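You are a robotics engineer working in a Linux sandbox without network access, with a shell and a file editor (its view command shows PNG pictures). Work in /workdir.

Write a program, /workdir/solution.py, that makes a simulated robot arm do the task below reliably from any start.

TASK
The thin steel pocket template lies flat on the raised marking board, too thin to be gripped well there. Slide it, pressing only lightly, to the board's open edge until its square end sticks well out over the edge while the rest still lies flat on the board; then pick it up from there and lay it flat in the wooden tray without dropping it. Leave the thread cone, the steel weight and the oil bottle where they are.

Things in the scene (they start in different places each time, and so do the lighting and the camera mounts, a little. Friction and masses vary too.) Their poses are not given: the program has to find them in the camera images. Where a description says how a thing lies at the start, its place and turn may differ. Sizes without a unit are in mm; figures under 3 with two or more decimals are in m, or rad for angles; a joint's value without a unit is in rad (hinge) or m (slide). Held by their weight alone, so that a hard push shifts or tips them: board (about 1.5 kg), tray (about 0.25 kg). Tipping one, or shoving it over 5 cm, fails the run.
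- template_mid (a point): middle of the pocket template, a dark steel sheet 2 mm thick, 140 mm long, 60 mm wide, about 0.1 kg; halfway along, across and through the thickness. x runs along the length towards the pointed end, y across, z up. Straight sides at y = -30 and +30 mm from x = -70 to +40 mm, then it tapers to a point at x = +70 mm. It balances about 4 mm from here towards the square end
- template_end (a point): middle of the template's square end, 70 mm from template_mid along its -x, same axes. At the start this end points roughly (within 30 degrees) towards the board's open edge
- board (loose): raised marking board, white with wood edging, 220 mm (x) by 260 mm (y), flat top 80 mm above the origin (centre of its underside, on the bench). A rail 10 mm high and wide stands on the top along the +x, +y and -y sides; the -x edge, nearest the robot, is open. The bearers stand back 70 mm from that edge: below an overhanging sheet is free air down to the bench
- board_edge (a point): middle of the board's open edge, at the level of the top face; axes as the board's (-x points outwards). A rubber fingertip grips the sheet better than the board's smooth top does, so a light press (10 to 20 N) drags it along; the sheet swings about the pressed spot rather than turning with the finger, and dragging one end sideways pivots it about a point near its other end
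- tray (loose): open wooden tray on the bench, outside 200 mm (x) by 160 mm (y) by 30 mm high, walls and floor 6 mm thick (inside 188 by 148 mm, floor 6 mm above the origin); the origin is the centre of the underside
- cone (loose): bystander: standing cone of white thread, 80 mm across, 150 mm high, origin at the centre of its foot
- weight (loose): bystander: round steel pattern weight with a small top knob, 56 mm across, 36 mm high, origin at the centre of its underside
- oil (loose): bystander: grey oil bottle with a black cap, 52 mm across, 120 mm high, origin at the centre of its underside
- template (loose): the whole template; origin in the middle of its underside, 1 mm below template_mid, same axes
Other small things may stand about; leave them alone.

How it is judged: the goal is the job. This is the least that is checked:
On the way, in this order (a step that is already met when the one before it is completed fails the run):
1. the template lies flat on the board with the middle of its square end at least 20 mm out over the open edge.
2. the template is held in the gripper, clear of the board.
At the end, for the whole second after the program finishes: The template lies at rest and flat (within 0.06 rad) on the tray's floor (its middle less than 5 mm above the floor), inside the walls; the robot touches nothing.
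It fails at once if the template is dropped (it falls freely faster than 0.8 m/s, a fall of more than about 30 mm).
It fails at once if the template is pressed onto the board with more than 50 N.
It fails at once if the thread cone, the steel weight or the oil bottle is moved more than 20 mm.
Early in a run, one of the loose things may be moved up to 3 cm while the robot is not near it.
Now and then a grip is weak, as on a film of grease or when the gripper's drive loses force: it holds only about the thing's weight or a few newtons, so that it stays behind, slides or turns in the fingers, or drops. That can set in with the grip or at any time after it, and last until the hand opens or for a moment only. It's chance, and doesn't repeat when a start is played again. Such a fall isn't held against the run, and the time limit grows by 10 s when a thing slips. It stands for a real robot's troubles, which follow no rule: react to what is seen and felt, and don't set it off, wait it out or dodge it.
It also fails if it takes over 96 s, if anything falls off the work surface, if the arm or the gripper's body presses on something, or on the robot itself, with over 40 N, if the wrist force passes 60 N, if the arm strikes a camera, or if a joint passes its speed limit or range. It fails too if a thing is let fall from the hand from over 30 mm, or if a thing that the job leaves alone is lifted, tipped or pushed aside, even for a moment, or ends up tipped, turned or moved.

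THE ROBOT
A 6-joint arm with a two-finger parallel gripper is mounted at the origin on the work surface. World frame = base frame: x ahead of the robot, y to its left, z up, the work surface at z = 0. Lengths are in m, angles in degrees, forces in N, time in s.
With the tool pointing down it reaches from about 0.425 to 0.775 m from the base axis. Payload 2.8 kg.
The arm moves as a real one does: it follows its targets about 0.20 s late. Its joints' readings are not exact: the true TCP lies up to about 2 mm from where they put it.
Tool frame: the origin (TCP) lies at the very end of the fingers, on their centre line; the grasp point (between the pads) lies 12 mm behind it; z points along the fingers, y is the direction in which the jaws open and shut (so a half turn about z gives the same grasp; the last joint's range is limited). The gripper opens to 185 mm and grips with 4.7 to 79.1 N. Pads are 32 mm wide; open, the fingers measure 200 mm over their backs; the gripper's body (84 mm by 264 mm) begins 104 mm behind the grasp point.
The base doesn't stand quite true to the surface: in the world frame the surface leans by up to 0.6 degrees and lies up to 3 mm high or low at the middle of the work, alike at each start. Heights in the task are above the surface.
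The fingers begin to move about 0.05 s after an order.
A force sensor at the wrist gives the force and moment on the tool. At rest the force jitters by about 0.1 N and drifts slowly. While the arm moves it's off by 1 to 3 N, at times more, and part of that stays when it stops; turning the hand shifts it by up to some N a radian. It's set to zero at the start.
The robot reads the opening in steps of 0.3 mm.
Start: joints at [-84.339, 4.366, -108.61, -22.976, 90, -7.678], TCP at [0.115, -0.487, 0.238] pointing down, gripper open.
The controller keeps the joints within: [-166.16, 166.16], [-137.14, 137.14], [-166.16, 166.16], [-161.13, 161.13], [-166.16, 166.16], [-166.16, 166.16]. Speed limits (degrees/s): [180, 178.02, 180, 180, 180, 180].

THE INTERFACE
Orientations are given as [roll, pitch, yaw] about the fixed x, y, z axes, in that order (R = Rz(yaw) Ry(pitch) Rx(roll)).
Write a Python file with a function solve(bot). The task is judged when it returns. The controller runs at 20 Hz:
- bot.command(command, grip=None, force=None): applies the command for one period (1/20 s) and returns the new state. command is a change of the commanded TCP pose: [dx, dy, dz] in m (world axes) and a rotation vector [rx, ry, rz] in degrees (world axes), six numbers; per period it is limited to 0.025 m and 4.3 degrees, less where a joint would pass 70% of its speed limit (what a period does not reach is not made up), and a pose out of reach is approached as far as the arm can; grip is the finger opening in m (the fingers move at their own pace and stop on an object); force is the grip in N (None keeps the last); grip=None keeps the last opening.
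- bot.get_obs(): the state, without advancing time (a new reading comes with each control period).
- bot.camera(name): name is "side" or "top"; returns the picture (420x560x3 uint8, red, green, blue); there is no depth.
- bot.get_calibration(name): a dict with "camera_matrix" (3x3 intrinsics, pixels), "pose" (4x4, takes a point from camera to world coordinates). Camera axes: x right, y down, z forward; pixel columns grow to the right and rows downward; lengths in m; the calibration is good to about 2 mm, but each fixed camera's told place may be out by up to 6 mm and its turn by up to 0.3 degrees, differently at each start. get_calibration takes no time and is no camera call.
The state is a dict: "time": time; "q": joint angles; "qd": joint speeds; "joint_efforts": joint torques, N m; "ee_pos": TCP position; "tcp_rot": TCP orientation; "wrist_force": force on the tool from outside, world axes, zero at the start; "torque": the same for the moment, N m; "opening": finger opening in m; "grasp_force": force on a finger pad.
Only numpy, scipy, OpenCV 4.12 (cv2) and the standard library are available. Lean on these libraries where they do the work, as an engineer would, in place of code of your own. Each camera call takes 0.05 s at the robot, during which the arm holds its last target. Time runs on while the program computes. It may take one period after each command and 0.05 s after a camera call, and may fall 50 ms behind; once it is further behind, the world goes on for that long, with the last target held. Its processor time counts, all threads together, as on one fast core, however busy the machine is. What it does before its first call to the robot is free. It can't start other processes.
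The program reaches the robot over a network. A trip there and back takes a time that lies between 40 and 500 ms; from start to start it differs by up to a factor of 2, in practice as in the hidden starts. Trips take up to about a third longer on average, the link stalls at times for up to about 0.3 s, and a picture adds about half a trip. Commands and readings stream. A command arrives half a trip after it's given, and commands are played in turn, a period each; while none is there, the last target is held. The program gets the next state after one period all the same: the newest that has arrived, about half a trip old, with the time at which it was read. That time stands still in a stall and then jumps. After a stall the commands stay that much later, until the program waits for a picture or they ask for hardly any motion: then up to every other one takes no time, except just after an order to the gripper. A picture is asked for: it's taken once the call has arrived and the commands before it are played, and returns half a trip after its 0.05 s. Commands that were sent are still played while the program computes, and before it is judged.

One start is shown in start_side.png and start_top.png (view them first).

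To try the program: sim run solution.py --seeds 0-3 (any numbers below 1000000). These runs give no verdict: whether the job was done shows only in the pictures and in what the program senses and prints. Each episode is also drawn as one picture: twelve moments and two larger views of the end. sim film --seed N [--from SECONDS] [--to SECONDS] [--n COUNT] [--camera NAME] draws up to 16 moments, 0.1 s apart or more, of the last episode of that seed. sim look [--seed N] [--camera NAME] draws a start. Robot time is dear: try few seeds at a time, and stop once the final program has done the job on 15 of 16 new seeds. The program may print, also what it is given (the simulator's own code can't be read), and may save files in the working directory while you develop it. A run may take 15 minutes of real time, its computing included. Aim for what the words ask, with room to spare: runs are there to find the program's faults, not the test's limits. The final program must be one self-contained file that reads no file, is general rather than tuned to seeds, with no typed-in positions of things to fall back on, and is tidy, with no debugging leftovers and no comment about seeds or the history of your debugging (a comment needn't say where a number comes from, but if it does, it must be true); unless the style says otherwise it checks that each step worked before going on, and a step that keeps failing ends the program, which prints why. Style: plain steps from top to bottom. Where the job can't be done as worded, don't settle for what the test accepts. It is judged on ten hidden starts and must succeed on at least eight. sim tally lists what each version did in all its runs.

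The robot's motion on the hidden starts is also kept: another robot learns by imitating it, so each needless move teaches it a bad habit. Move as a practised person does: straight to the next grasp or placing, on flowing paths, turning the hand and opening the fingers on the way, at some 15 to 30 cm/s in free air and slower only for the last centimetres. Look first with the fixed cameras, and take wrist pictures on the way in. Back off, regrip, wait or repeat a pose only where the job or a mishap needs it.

View /workdir/start_side.png

View /workdir/start_top.png

```bash
cd /workdir; ls -la; sim --help; sim run --help; sim look --help; sim film --help; nproc; python3 -c "import cv2,scipy;print(cv2.__version__,scipy.__version__)"
```

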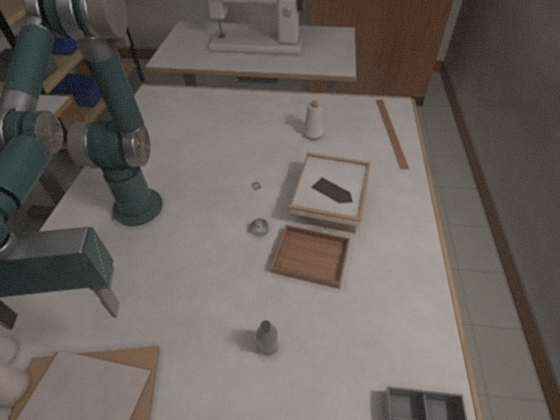

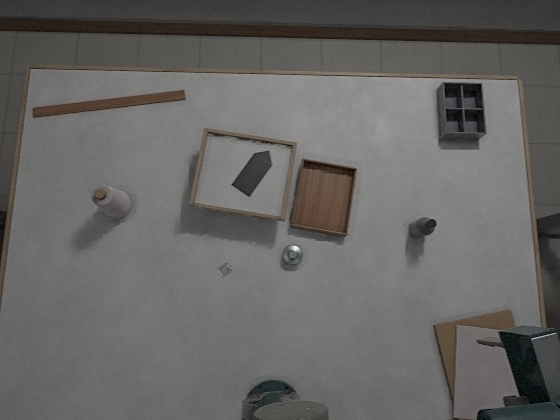

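```text
total 600
drwxr-xr-x  3 agent agent   4096 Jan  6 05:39 .
drwxr-xr-x 23 root  root    4096 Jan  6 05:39 ..
drwxr-xr-x  2 agent agent   4096 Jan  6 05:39 pics
-rw-r--r--  1 agent agent 321485 Jan  1  1970 start_side.png
-rw-r--r--  1 agent agent 276828 Jan  1  1970 start_top.png
usage: sim [-h] {run,look,film,tally} ...

positional arguments:
  {run,look,film,tally}

options:
  -h, --help            show this help message and exit
usage: sim run [-h] [--seeds SEEDS] [--film] program

positional arguments:
  program

options:
  -h, --help     show this help message and exit
  --seeds SEEDS
  --film
usage: sim look [-h] [--seed SEED] [--camera CAMERA]

options:
  -h, --help       show this help message and exit
  --seed SEED
  --camera CAMERA
usage: sim film [-h] [--seed SEED] [--from START] [--to STOP] [--n N]
                [--camera CAMERA]

options:
  -h, --help       show this help message and exit
  --seed SEED
  --from START
  --to STOP
  --n N
  --camera CAMERA
4
4.12.0 1.16.1
```

```bash
cd /workdir; mkdir -p data; cat > grab.py <<'E'
import numpy as np, cv2, pickle, time, os
def solve(bot):
    o=bot.get_obs(); print(o)
    d={'obs':o}
    for n in ('top','side'):
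        d[n]=[bot.camera(n) for _ in range(2)]; d[n+'_cal']=bot.get_calibration(n); print(d[n+'_cal'], bot.get_obs()['time'])
    k=len(os.listdir('/workdir/data'))
    pickle.dump(d,open('/workdir/data/s%d_%d.pkl'%(k,os.getpid()),'wb'))
E
sim run grab.py --seeds 0-1; ls data pics; sim look --seed 2; sim tally
```

```text
seed 0: ran (2.32 s)
  peaks (forces smoothed over 0.04 s; joint_speed as a share of its limit): {'wrist_N': 0.02, 'joint_speed': 0.0}
  printed:
    {'time': 0.0, 'q': array([ -84.34070791,    4.39695377, -108.65694515,  -22.94528872,
             90.00010505,   -7.68053472]), 'qd': array([ 0.08968916, -0.04141246, -0.191576  , -0.06165749, -0.13976157,
            0.00858057]), 'joint_efforts': array([ 1.16220548e-01, -2.04653115e+01,  1.80874050e+01, -5.43330956e+00,
           -9.49392928e-04,  1.41285013e-02]), 'ee_pos': array([ 0.11531201, -0.48603709,  0.23772874]), 'tcp_rot': array([-1.79985380e+02,  1.07621782e-01, -7.66601596e+01]), 'wrist_force': array([0., 0., 0.]), 'torque': array([-5.37591137e-05, -7.56407904e-04,  4.57559008e-04]), 'grasp_force': 0.0, 'opening': 0.184704}
    {'camera_matrix': array([[434.39371883,   0.        , 278.06810446],
           [  0.        , 434.39371883, 211.52281157],
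           [  0.        ,   0.        ,   1.        ]]), 'pose': array([[-0.00729421, -0.98546387,  0.1697285 ,  0.32217873],
           [-0.9999714 ,  0.00684939, -0.00320617, -0.00504785],
           [ 0.00199703, -0.16974704, -0.98548564,  1.20316488],
           [ 0.        ,  0.        ,  0.        ,  1.        ]])} 0.45
    {'camera_matrix': array([[374.1385147 ,   0.        , 288.80499261],
           [  0.        , 374.1385147 , 202.97810771],
           [  0.        ,   0.        ,   1.        ]]), 'pose': array([[ 0.99456211,  0.07777033, -0.06926747,  0.59520135],
           [ 0.10413486, -0.73327936,  0.67190573, -0.76966191],
           [ 0.00146192, -0.67546514, -0.73739047,  0.91501437],
           [ 0.        ,  0.        ,  0.        ,  1.        ]])} 0.9333
seed 1: ran (2.22 s)
  peaks (forces smoothed over 0.04 s; joint_speed as a share of its limit): {'wrist_N': 0.02, 'joint_speed': 0.0}
  printed:
    {'time': 0.0, 'q': array([ -84.33935805,    4.39819085, -108.65882765,  -22.94663236,
             90.00048637,   -7.67696426]), 'qd': array([-0.02717731,  0.04097026, -0.16665039,  0.00164462,  0.18544136,
            0.15603923]), 'joint_efforts': array([  0.12383765, -20.51137213,  18.10478989,  -5.42809315,
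             0.03786568,   0.03278833]), 'ee_pos': array([ 0.11532465, -0.48602746,  0.23770767]), 'tcp_rot': array([-1.79984772e+02,  1.09331780e-01, -7.66623797e+01]), 'wrist_force': array([0., 0., 0.]), 'torque': array([0.0087672 , 0.00584446, 0.00330358]), 'grasp_force': 0.0, 'opening': 0.184704}
    {'camera_matrix': array([[434.39371883,   0.        , 278.06810446],
           [  0.        , 434.39371883, 211.52281157],
           [  0.        ,   0.        ,   1.        ]]), 'pose': array([[-1.98750968e-02, -9.83817127e-01,  1.78069765e-01,
             3.04763325e-01],
           [-9.99793928e-01,  2.02934061e-02,  5.27879577e-04,
             5.52920218e-03],
           [-4.13297903e-03, -1.78022578e-01, -9.84017723e-01,
             1.22429702e+00],
           [ 0.00000000e+00,  0.00000000e+00,  0.00000000e+00,
             1.00000000e+00]])} 0.3917
    {'camera_matrix': array([[374.1385147 ,   0.        , 288.80499261],
           [  0.        , 374.1385147 , 202.97810771],
           [  0.        ,   0.        ,   1.        ]]), 'pose': array([[ 0.99667521,  0.042393  , -0.06957981,  0.59482998],
           [ 0.07797051, -0.74409297,  0.66351055, -0.75532992],
           [-0.02364565, -0.66672969, -0.74492443,  0.92943139],
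           [ 0.        ,  0.        ,  0.        ,  1.        ]])} 0.8583
2 run
data:
s0_880.pkl
s1_879.pkl

pics:
picture: /workdir/pics/look_1.png
version 1, grab.py: 2 runs, on seeds 0-1; peak wrist force 0 N, highest fall 0 mm, largest shift of a thing to be left alone 0 mm
The program as it stands hasn't run.
```

```bash
cd /workdir; sed -i 's/; print(o)//; s/; print(d\[n+._cal.\].*$//' grab.py; cat grab.py; for s in $(seq 2 15); do sim run grab.py --seeds $s >/dev/null; done; ls data pics; cat > mont.py <<'E'
import pickle,glob,cv2,numpy as np
def load(k): return pickle.load(open(glob.glob('/workdir/data/s%d_*.pkl'%k)[0],'rb'))
if __name__=='__main__':
  for n in('top','side'):
    ims=[load(k)[n][0][:,:,::-1] for k in range(16)]
    cv2.imwrite('m_%s.png'%n,np.vstack([np.hstack(ims[i*4:i*4+4]) for i in range(4)]))
E
python3 mont.py
```

View /workdir/m_top.png

View /workdir/m_side.png

```text
import numpy as np, cv2, pickle, time, os
def solve(bot):
    o=bot.get_obs()
    d={'obs':o}
    for n in ('top','side'):
        d[n]=[bot.camera(n) for _ in range(2)]; d[n+'_cal']=bot.get_calibration(n)
    k=len(os.listdir('/workdir/data'))
    pickle.dump(d,open('/workdir/data/s%d_%d.pkl'%(k,os.getpid()),'wb'))
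data:
s0_880.pkl
s10_2711.pkl
s11_2887.pkl
s12_3063.pkl
s13_3239.pkl
s14_3415.pkl
s15_3591.pkl
s1_879.pkl
s2_1303.pkl
s3_1479.pkl
s4_1655.pkl
s5_1831.pkl
s6_2007.pkl
s7_2183.pkl
s8_2359.pkl
s9_2535.pkl

pics:
look_1.png
```

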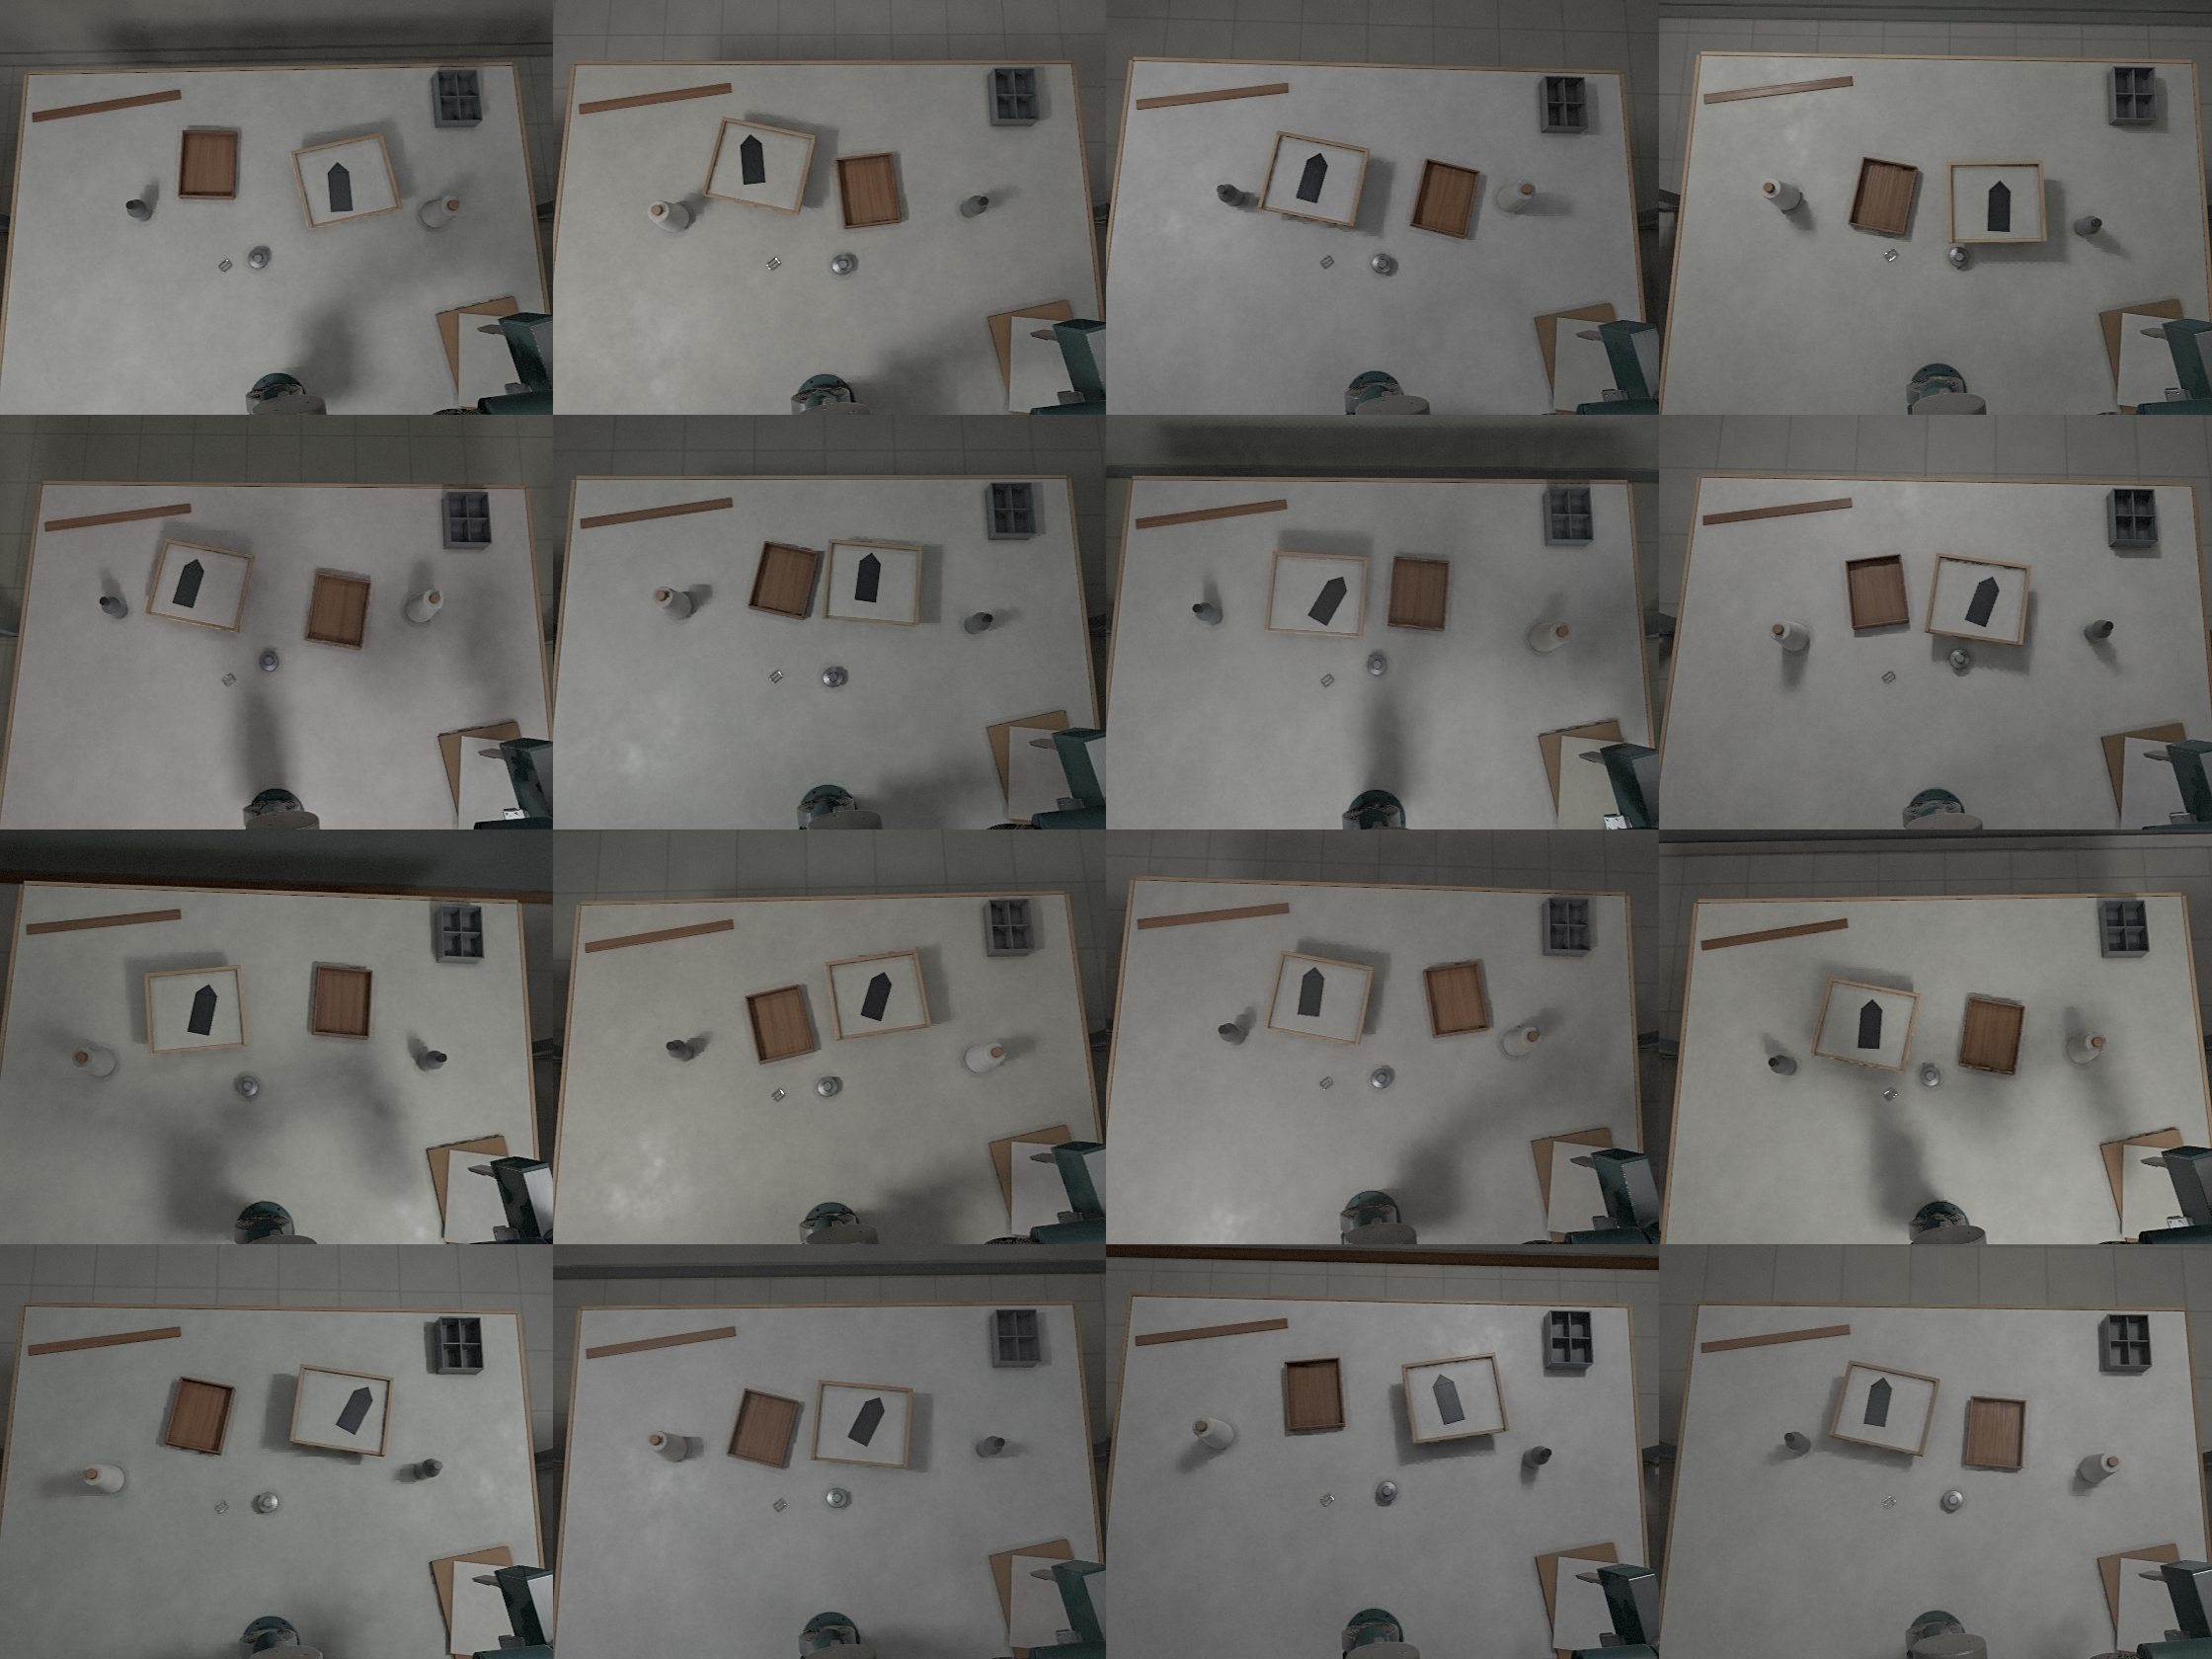

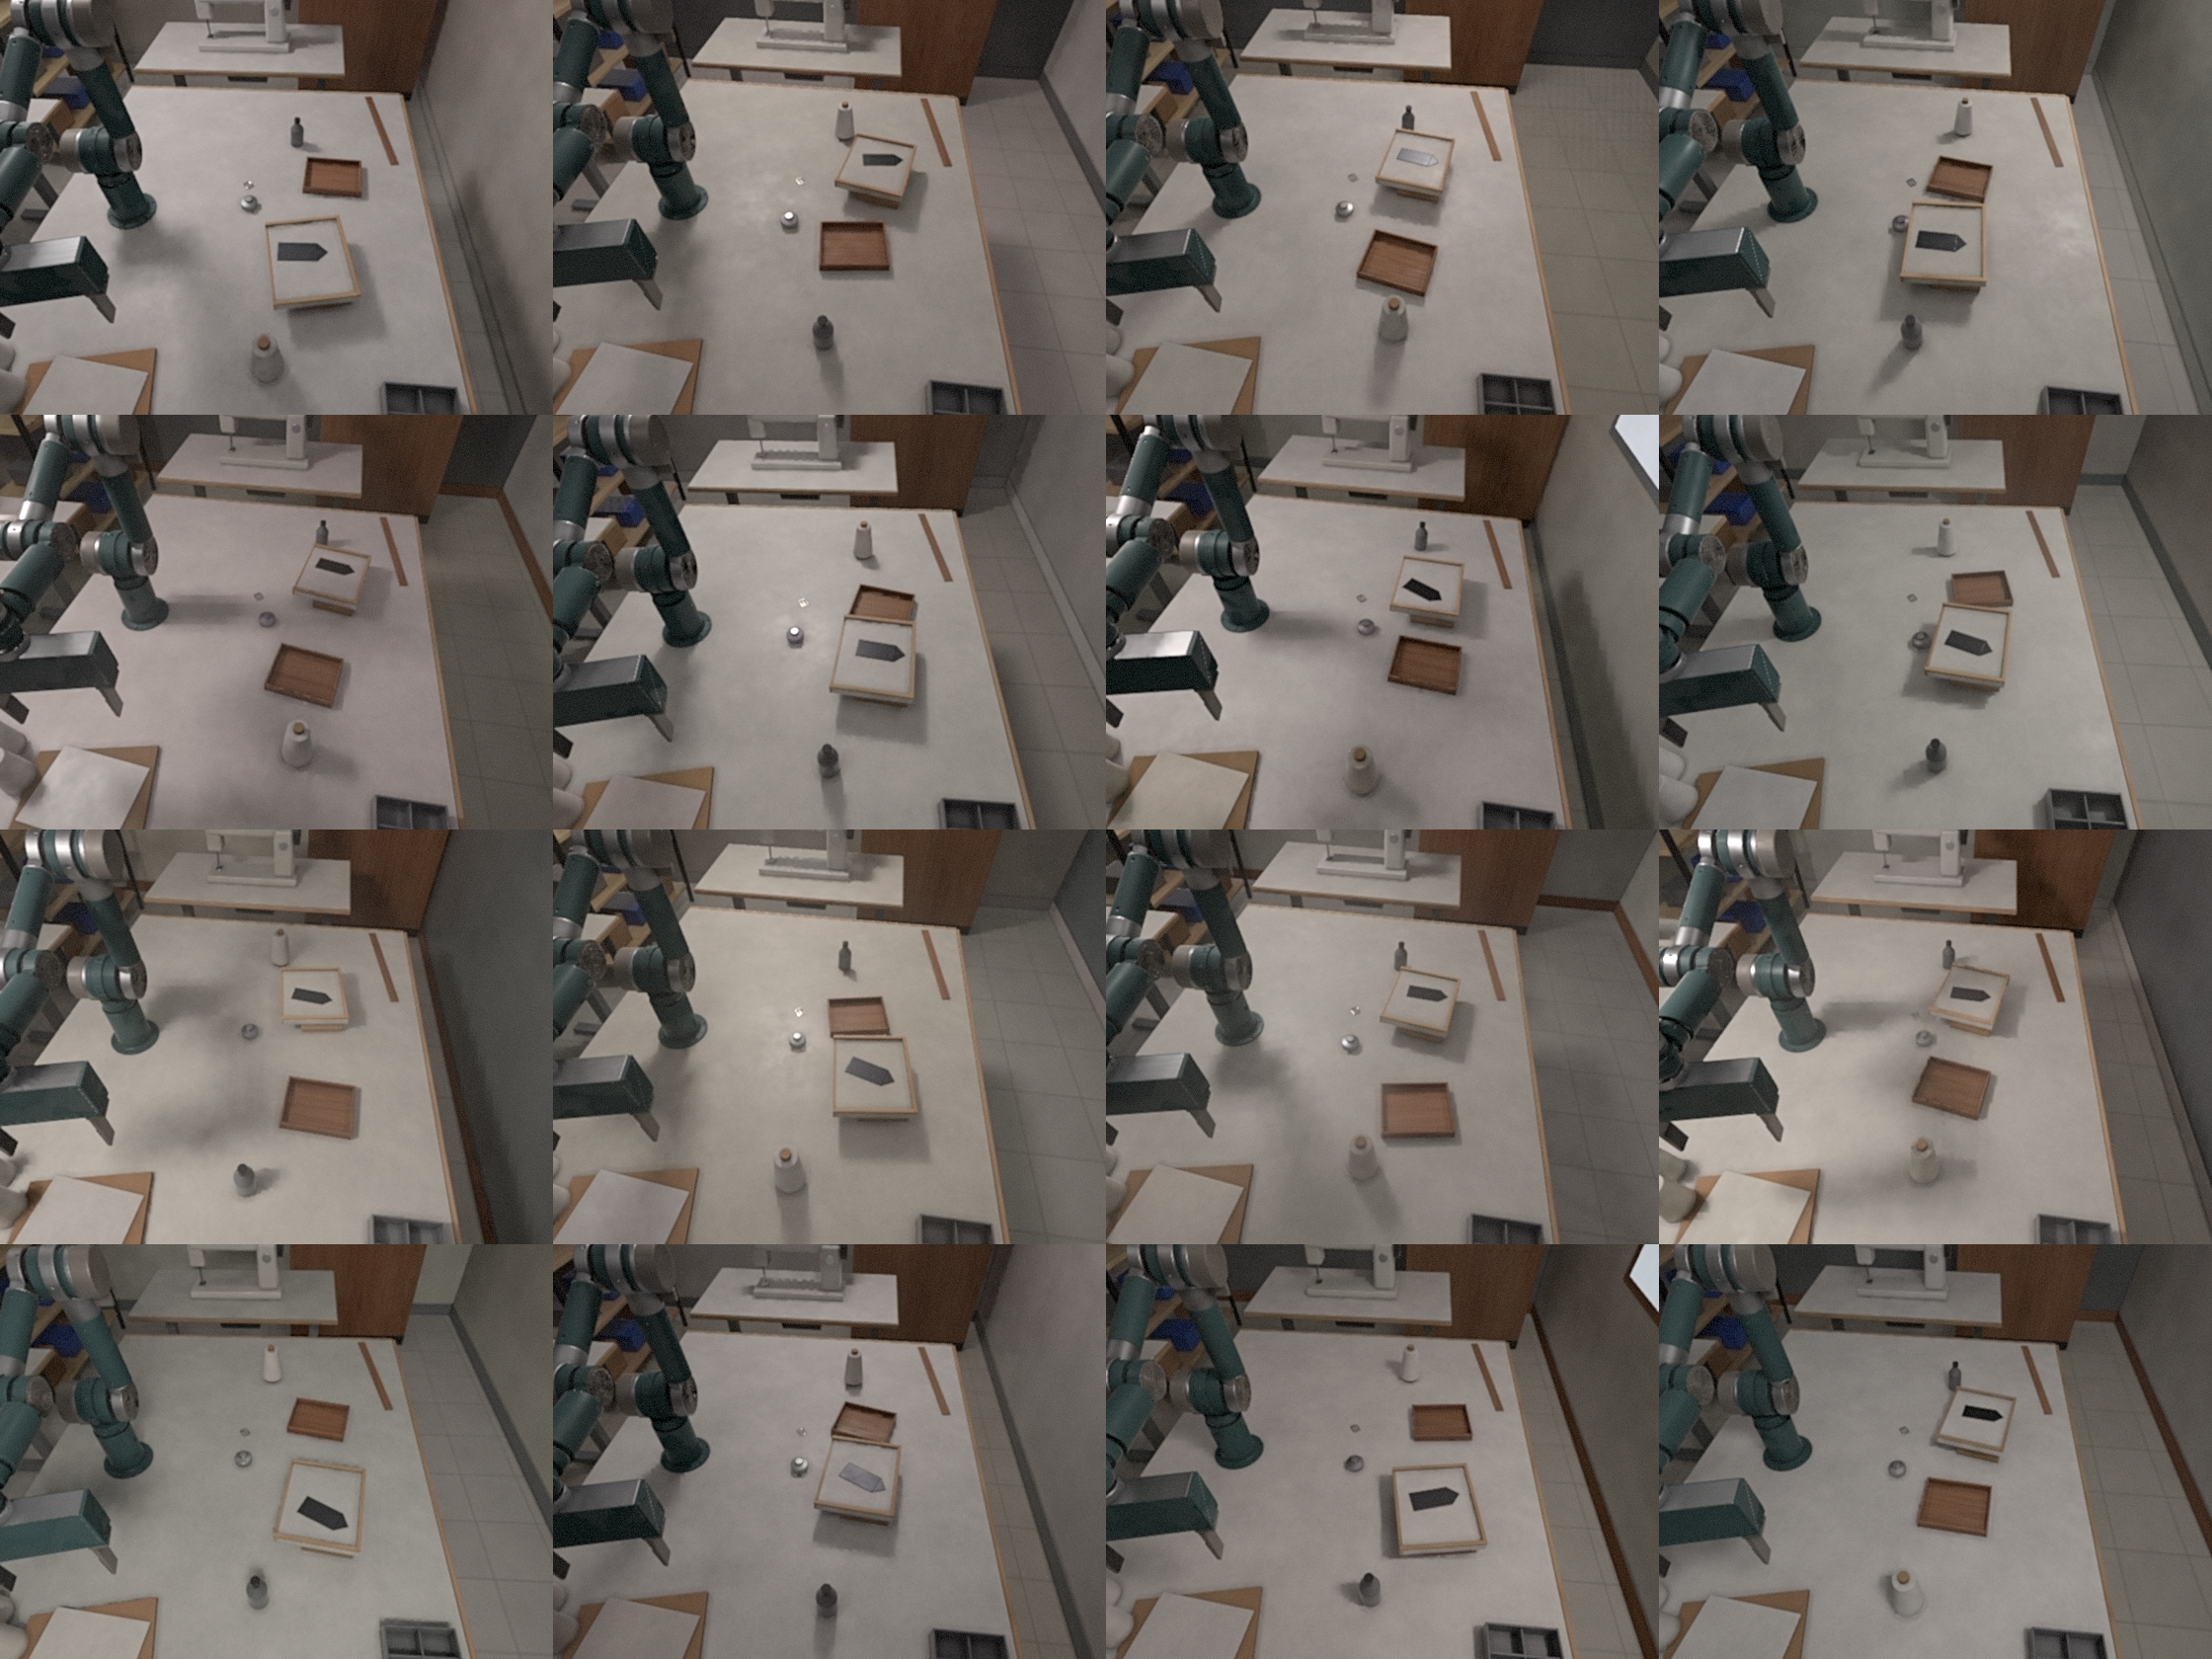

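```bash
cd /workdir; cat > z.py <<'E'
from mont import *
def proj(c,P):
    T=np.linalg.inv(c['pose']);p=(np.asarray(P)@T[:3,:3].T+T[:3,3])@c['camera_matrix'].T;return p[...,:2]/p[...,2:]
rows=[]
for k in (2,11,14,5):
    d=load(k);r=[]
    for n in('top','side'):
        u,v=proj(d[n+'_cal'],[.6,0,.05]).astype(int)
        im=d[n][0][v-(75 if n=='top' else 85):,:,::-1][:170,u-130:u+130] if n=='top' else d[n][0][v-100:v+110,u-80:u+80,::-1]
        im=cv2.resize(im,None,fx=4,fy=4,interpolation=cv2.INTER_CUBIC)
        if n=='side': im=np.rot90(im)
        im=cv2.convertScaleAbs(np.ascontiguousarray(im),alpha=1.4)
        r.append(im[:560] if n=='top' else im[40:600])
    rows.append(np.hstack(r))
cv2.imwrite('z.png',np.vstack(rows))
E
python3 z.py
```

View /workdir/z.png

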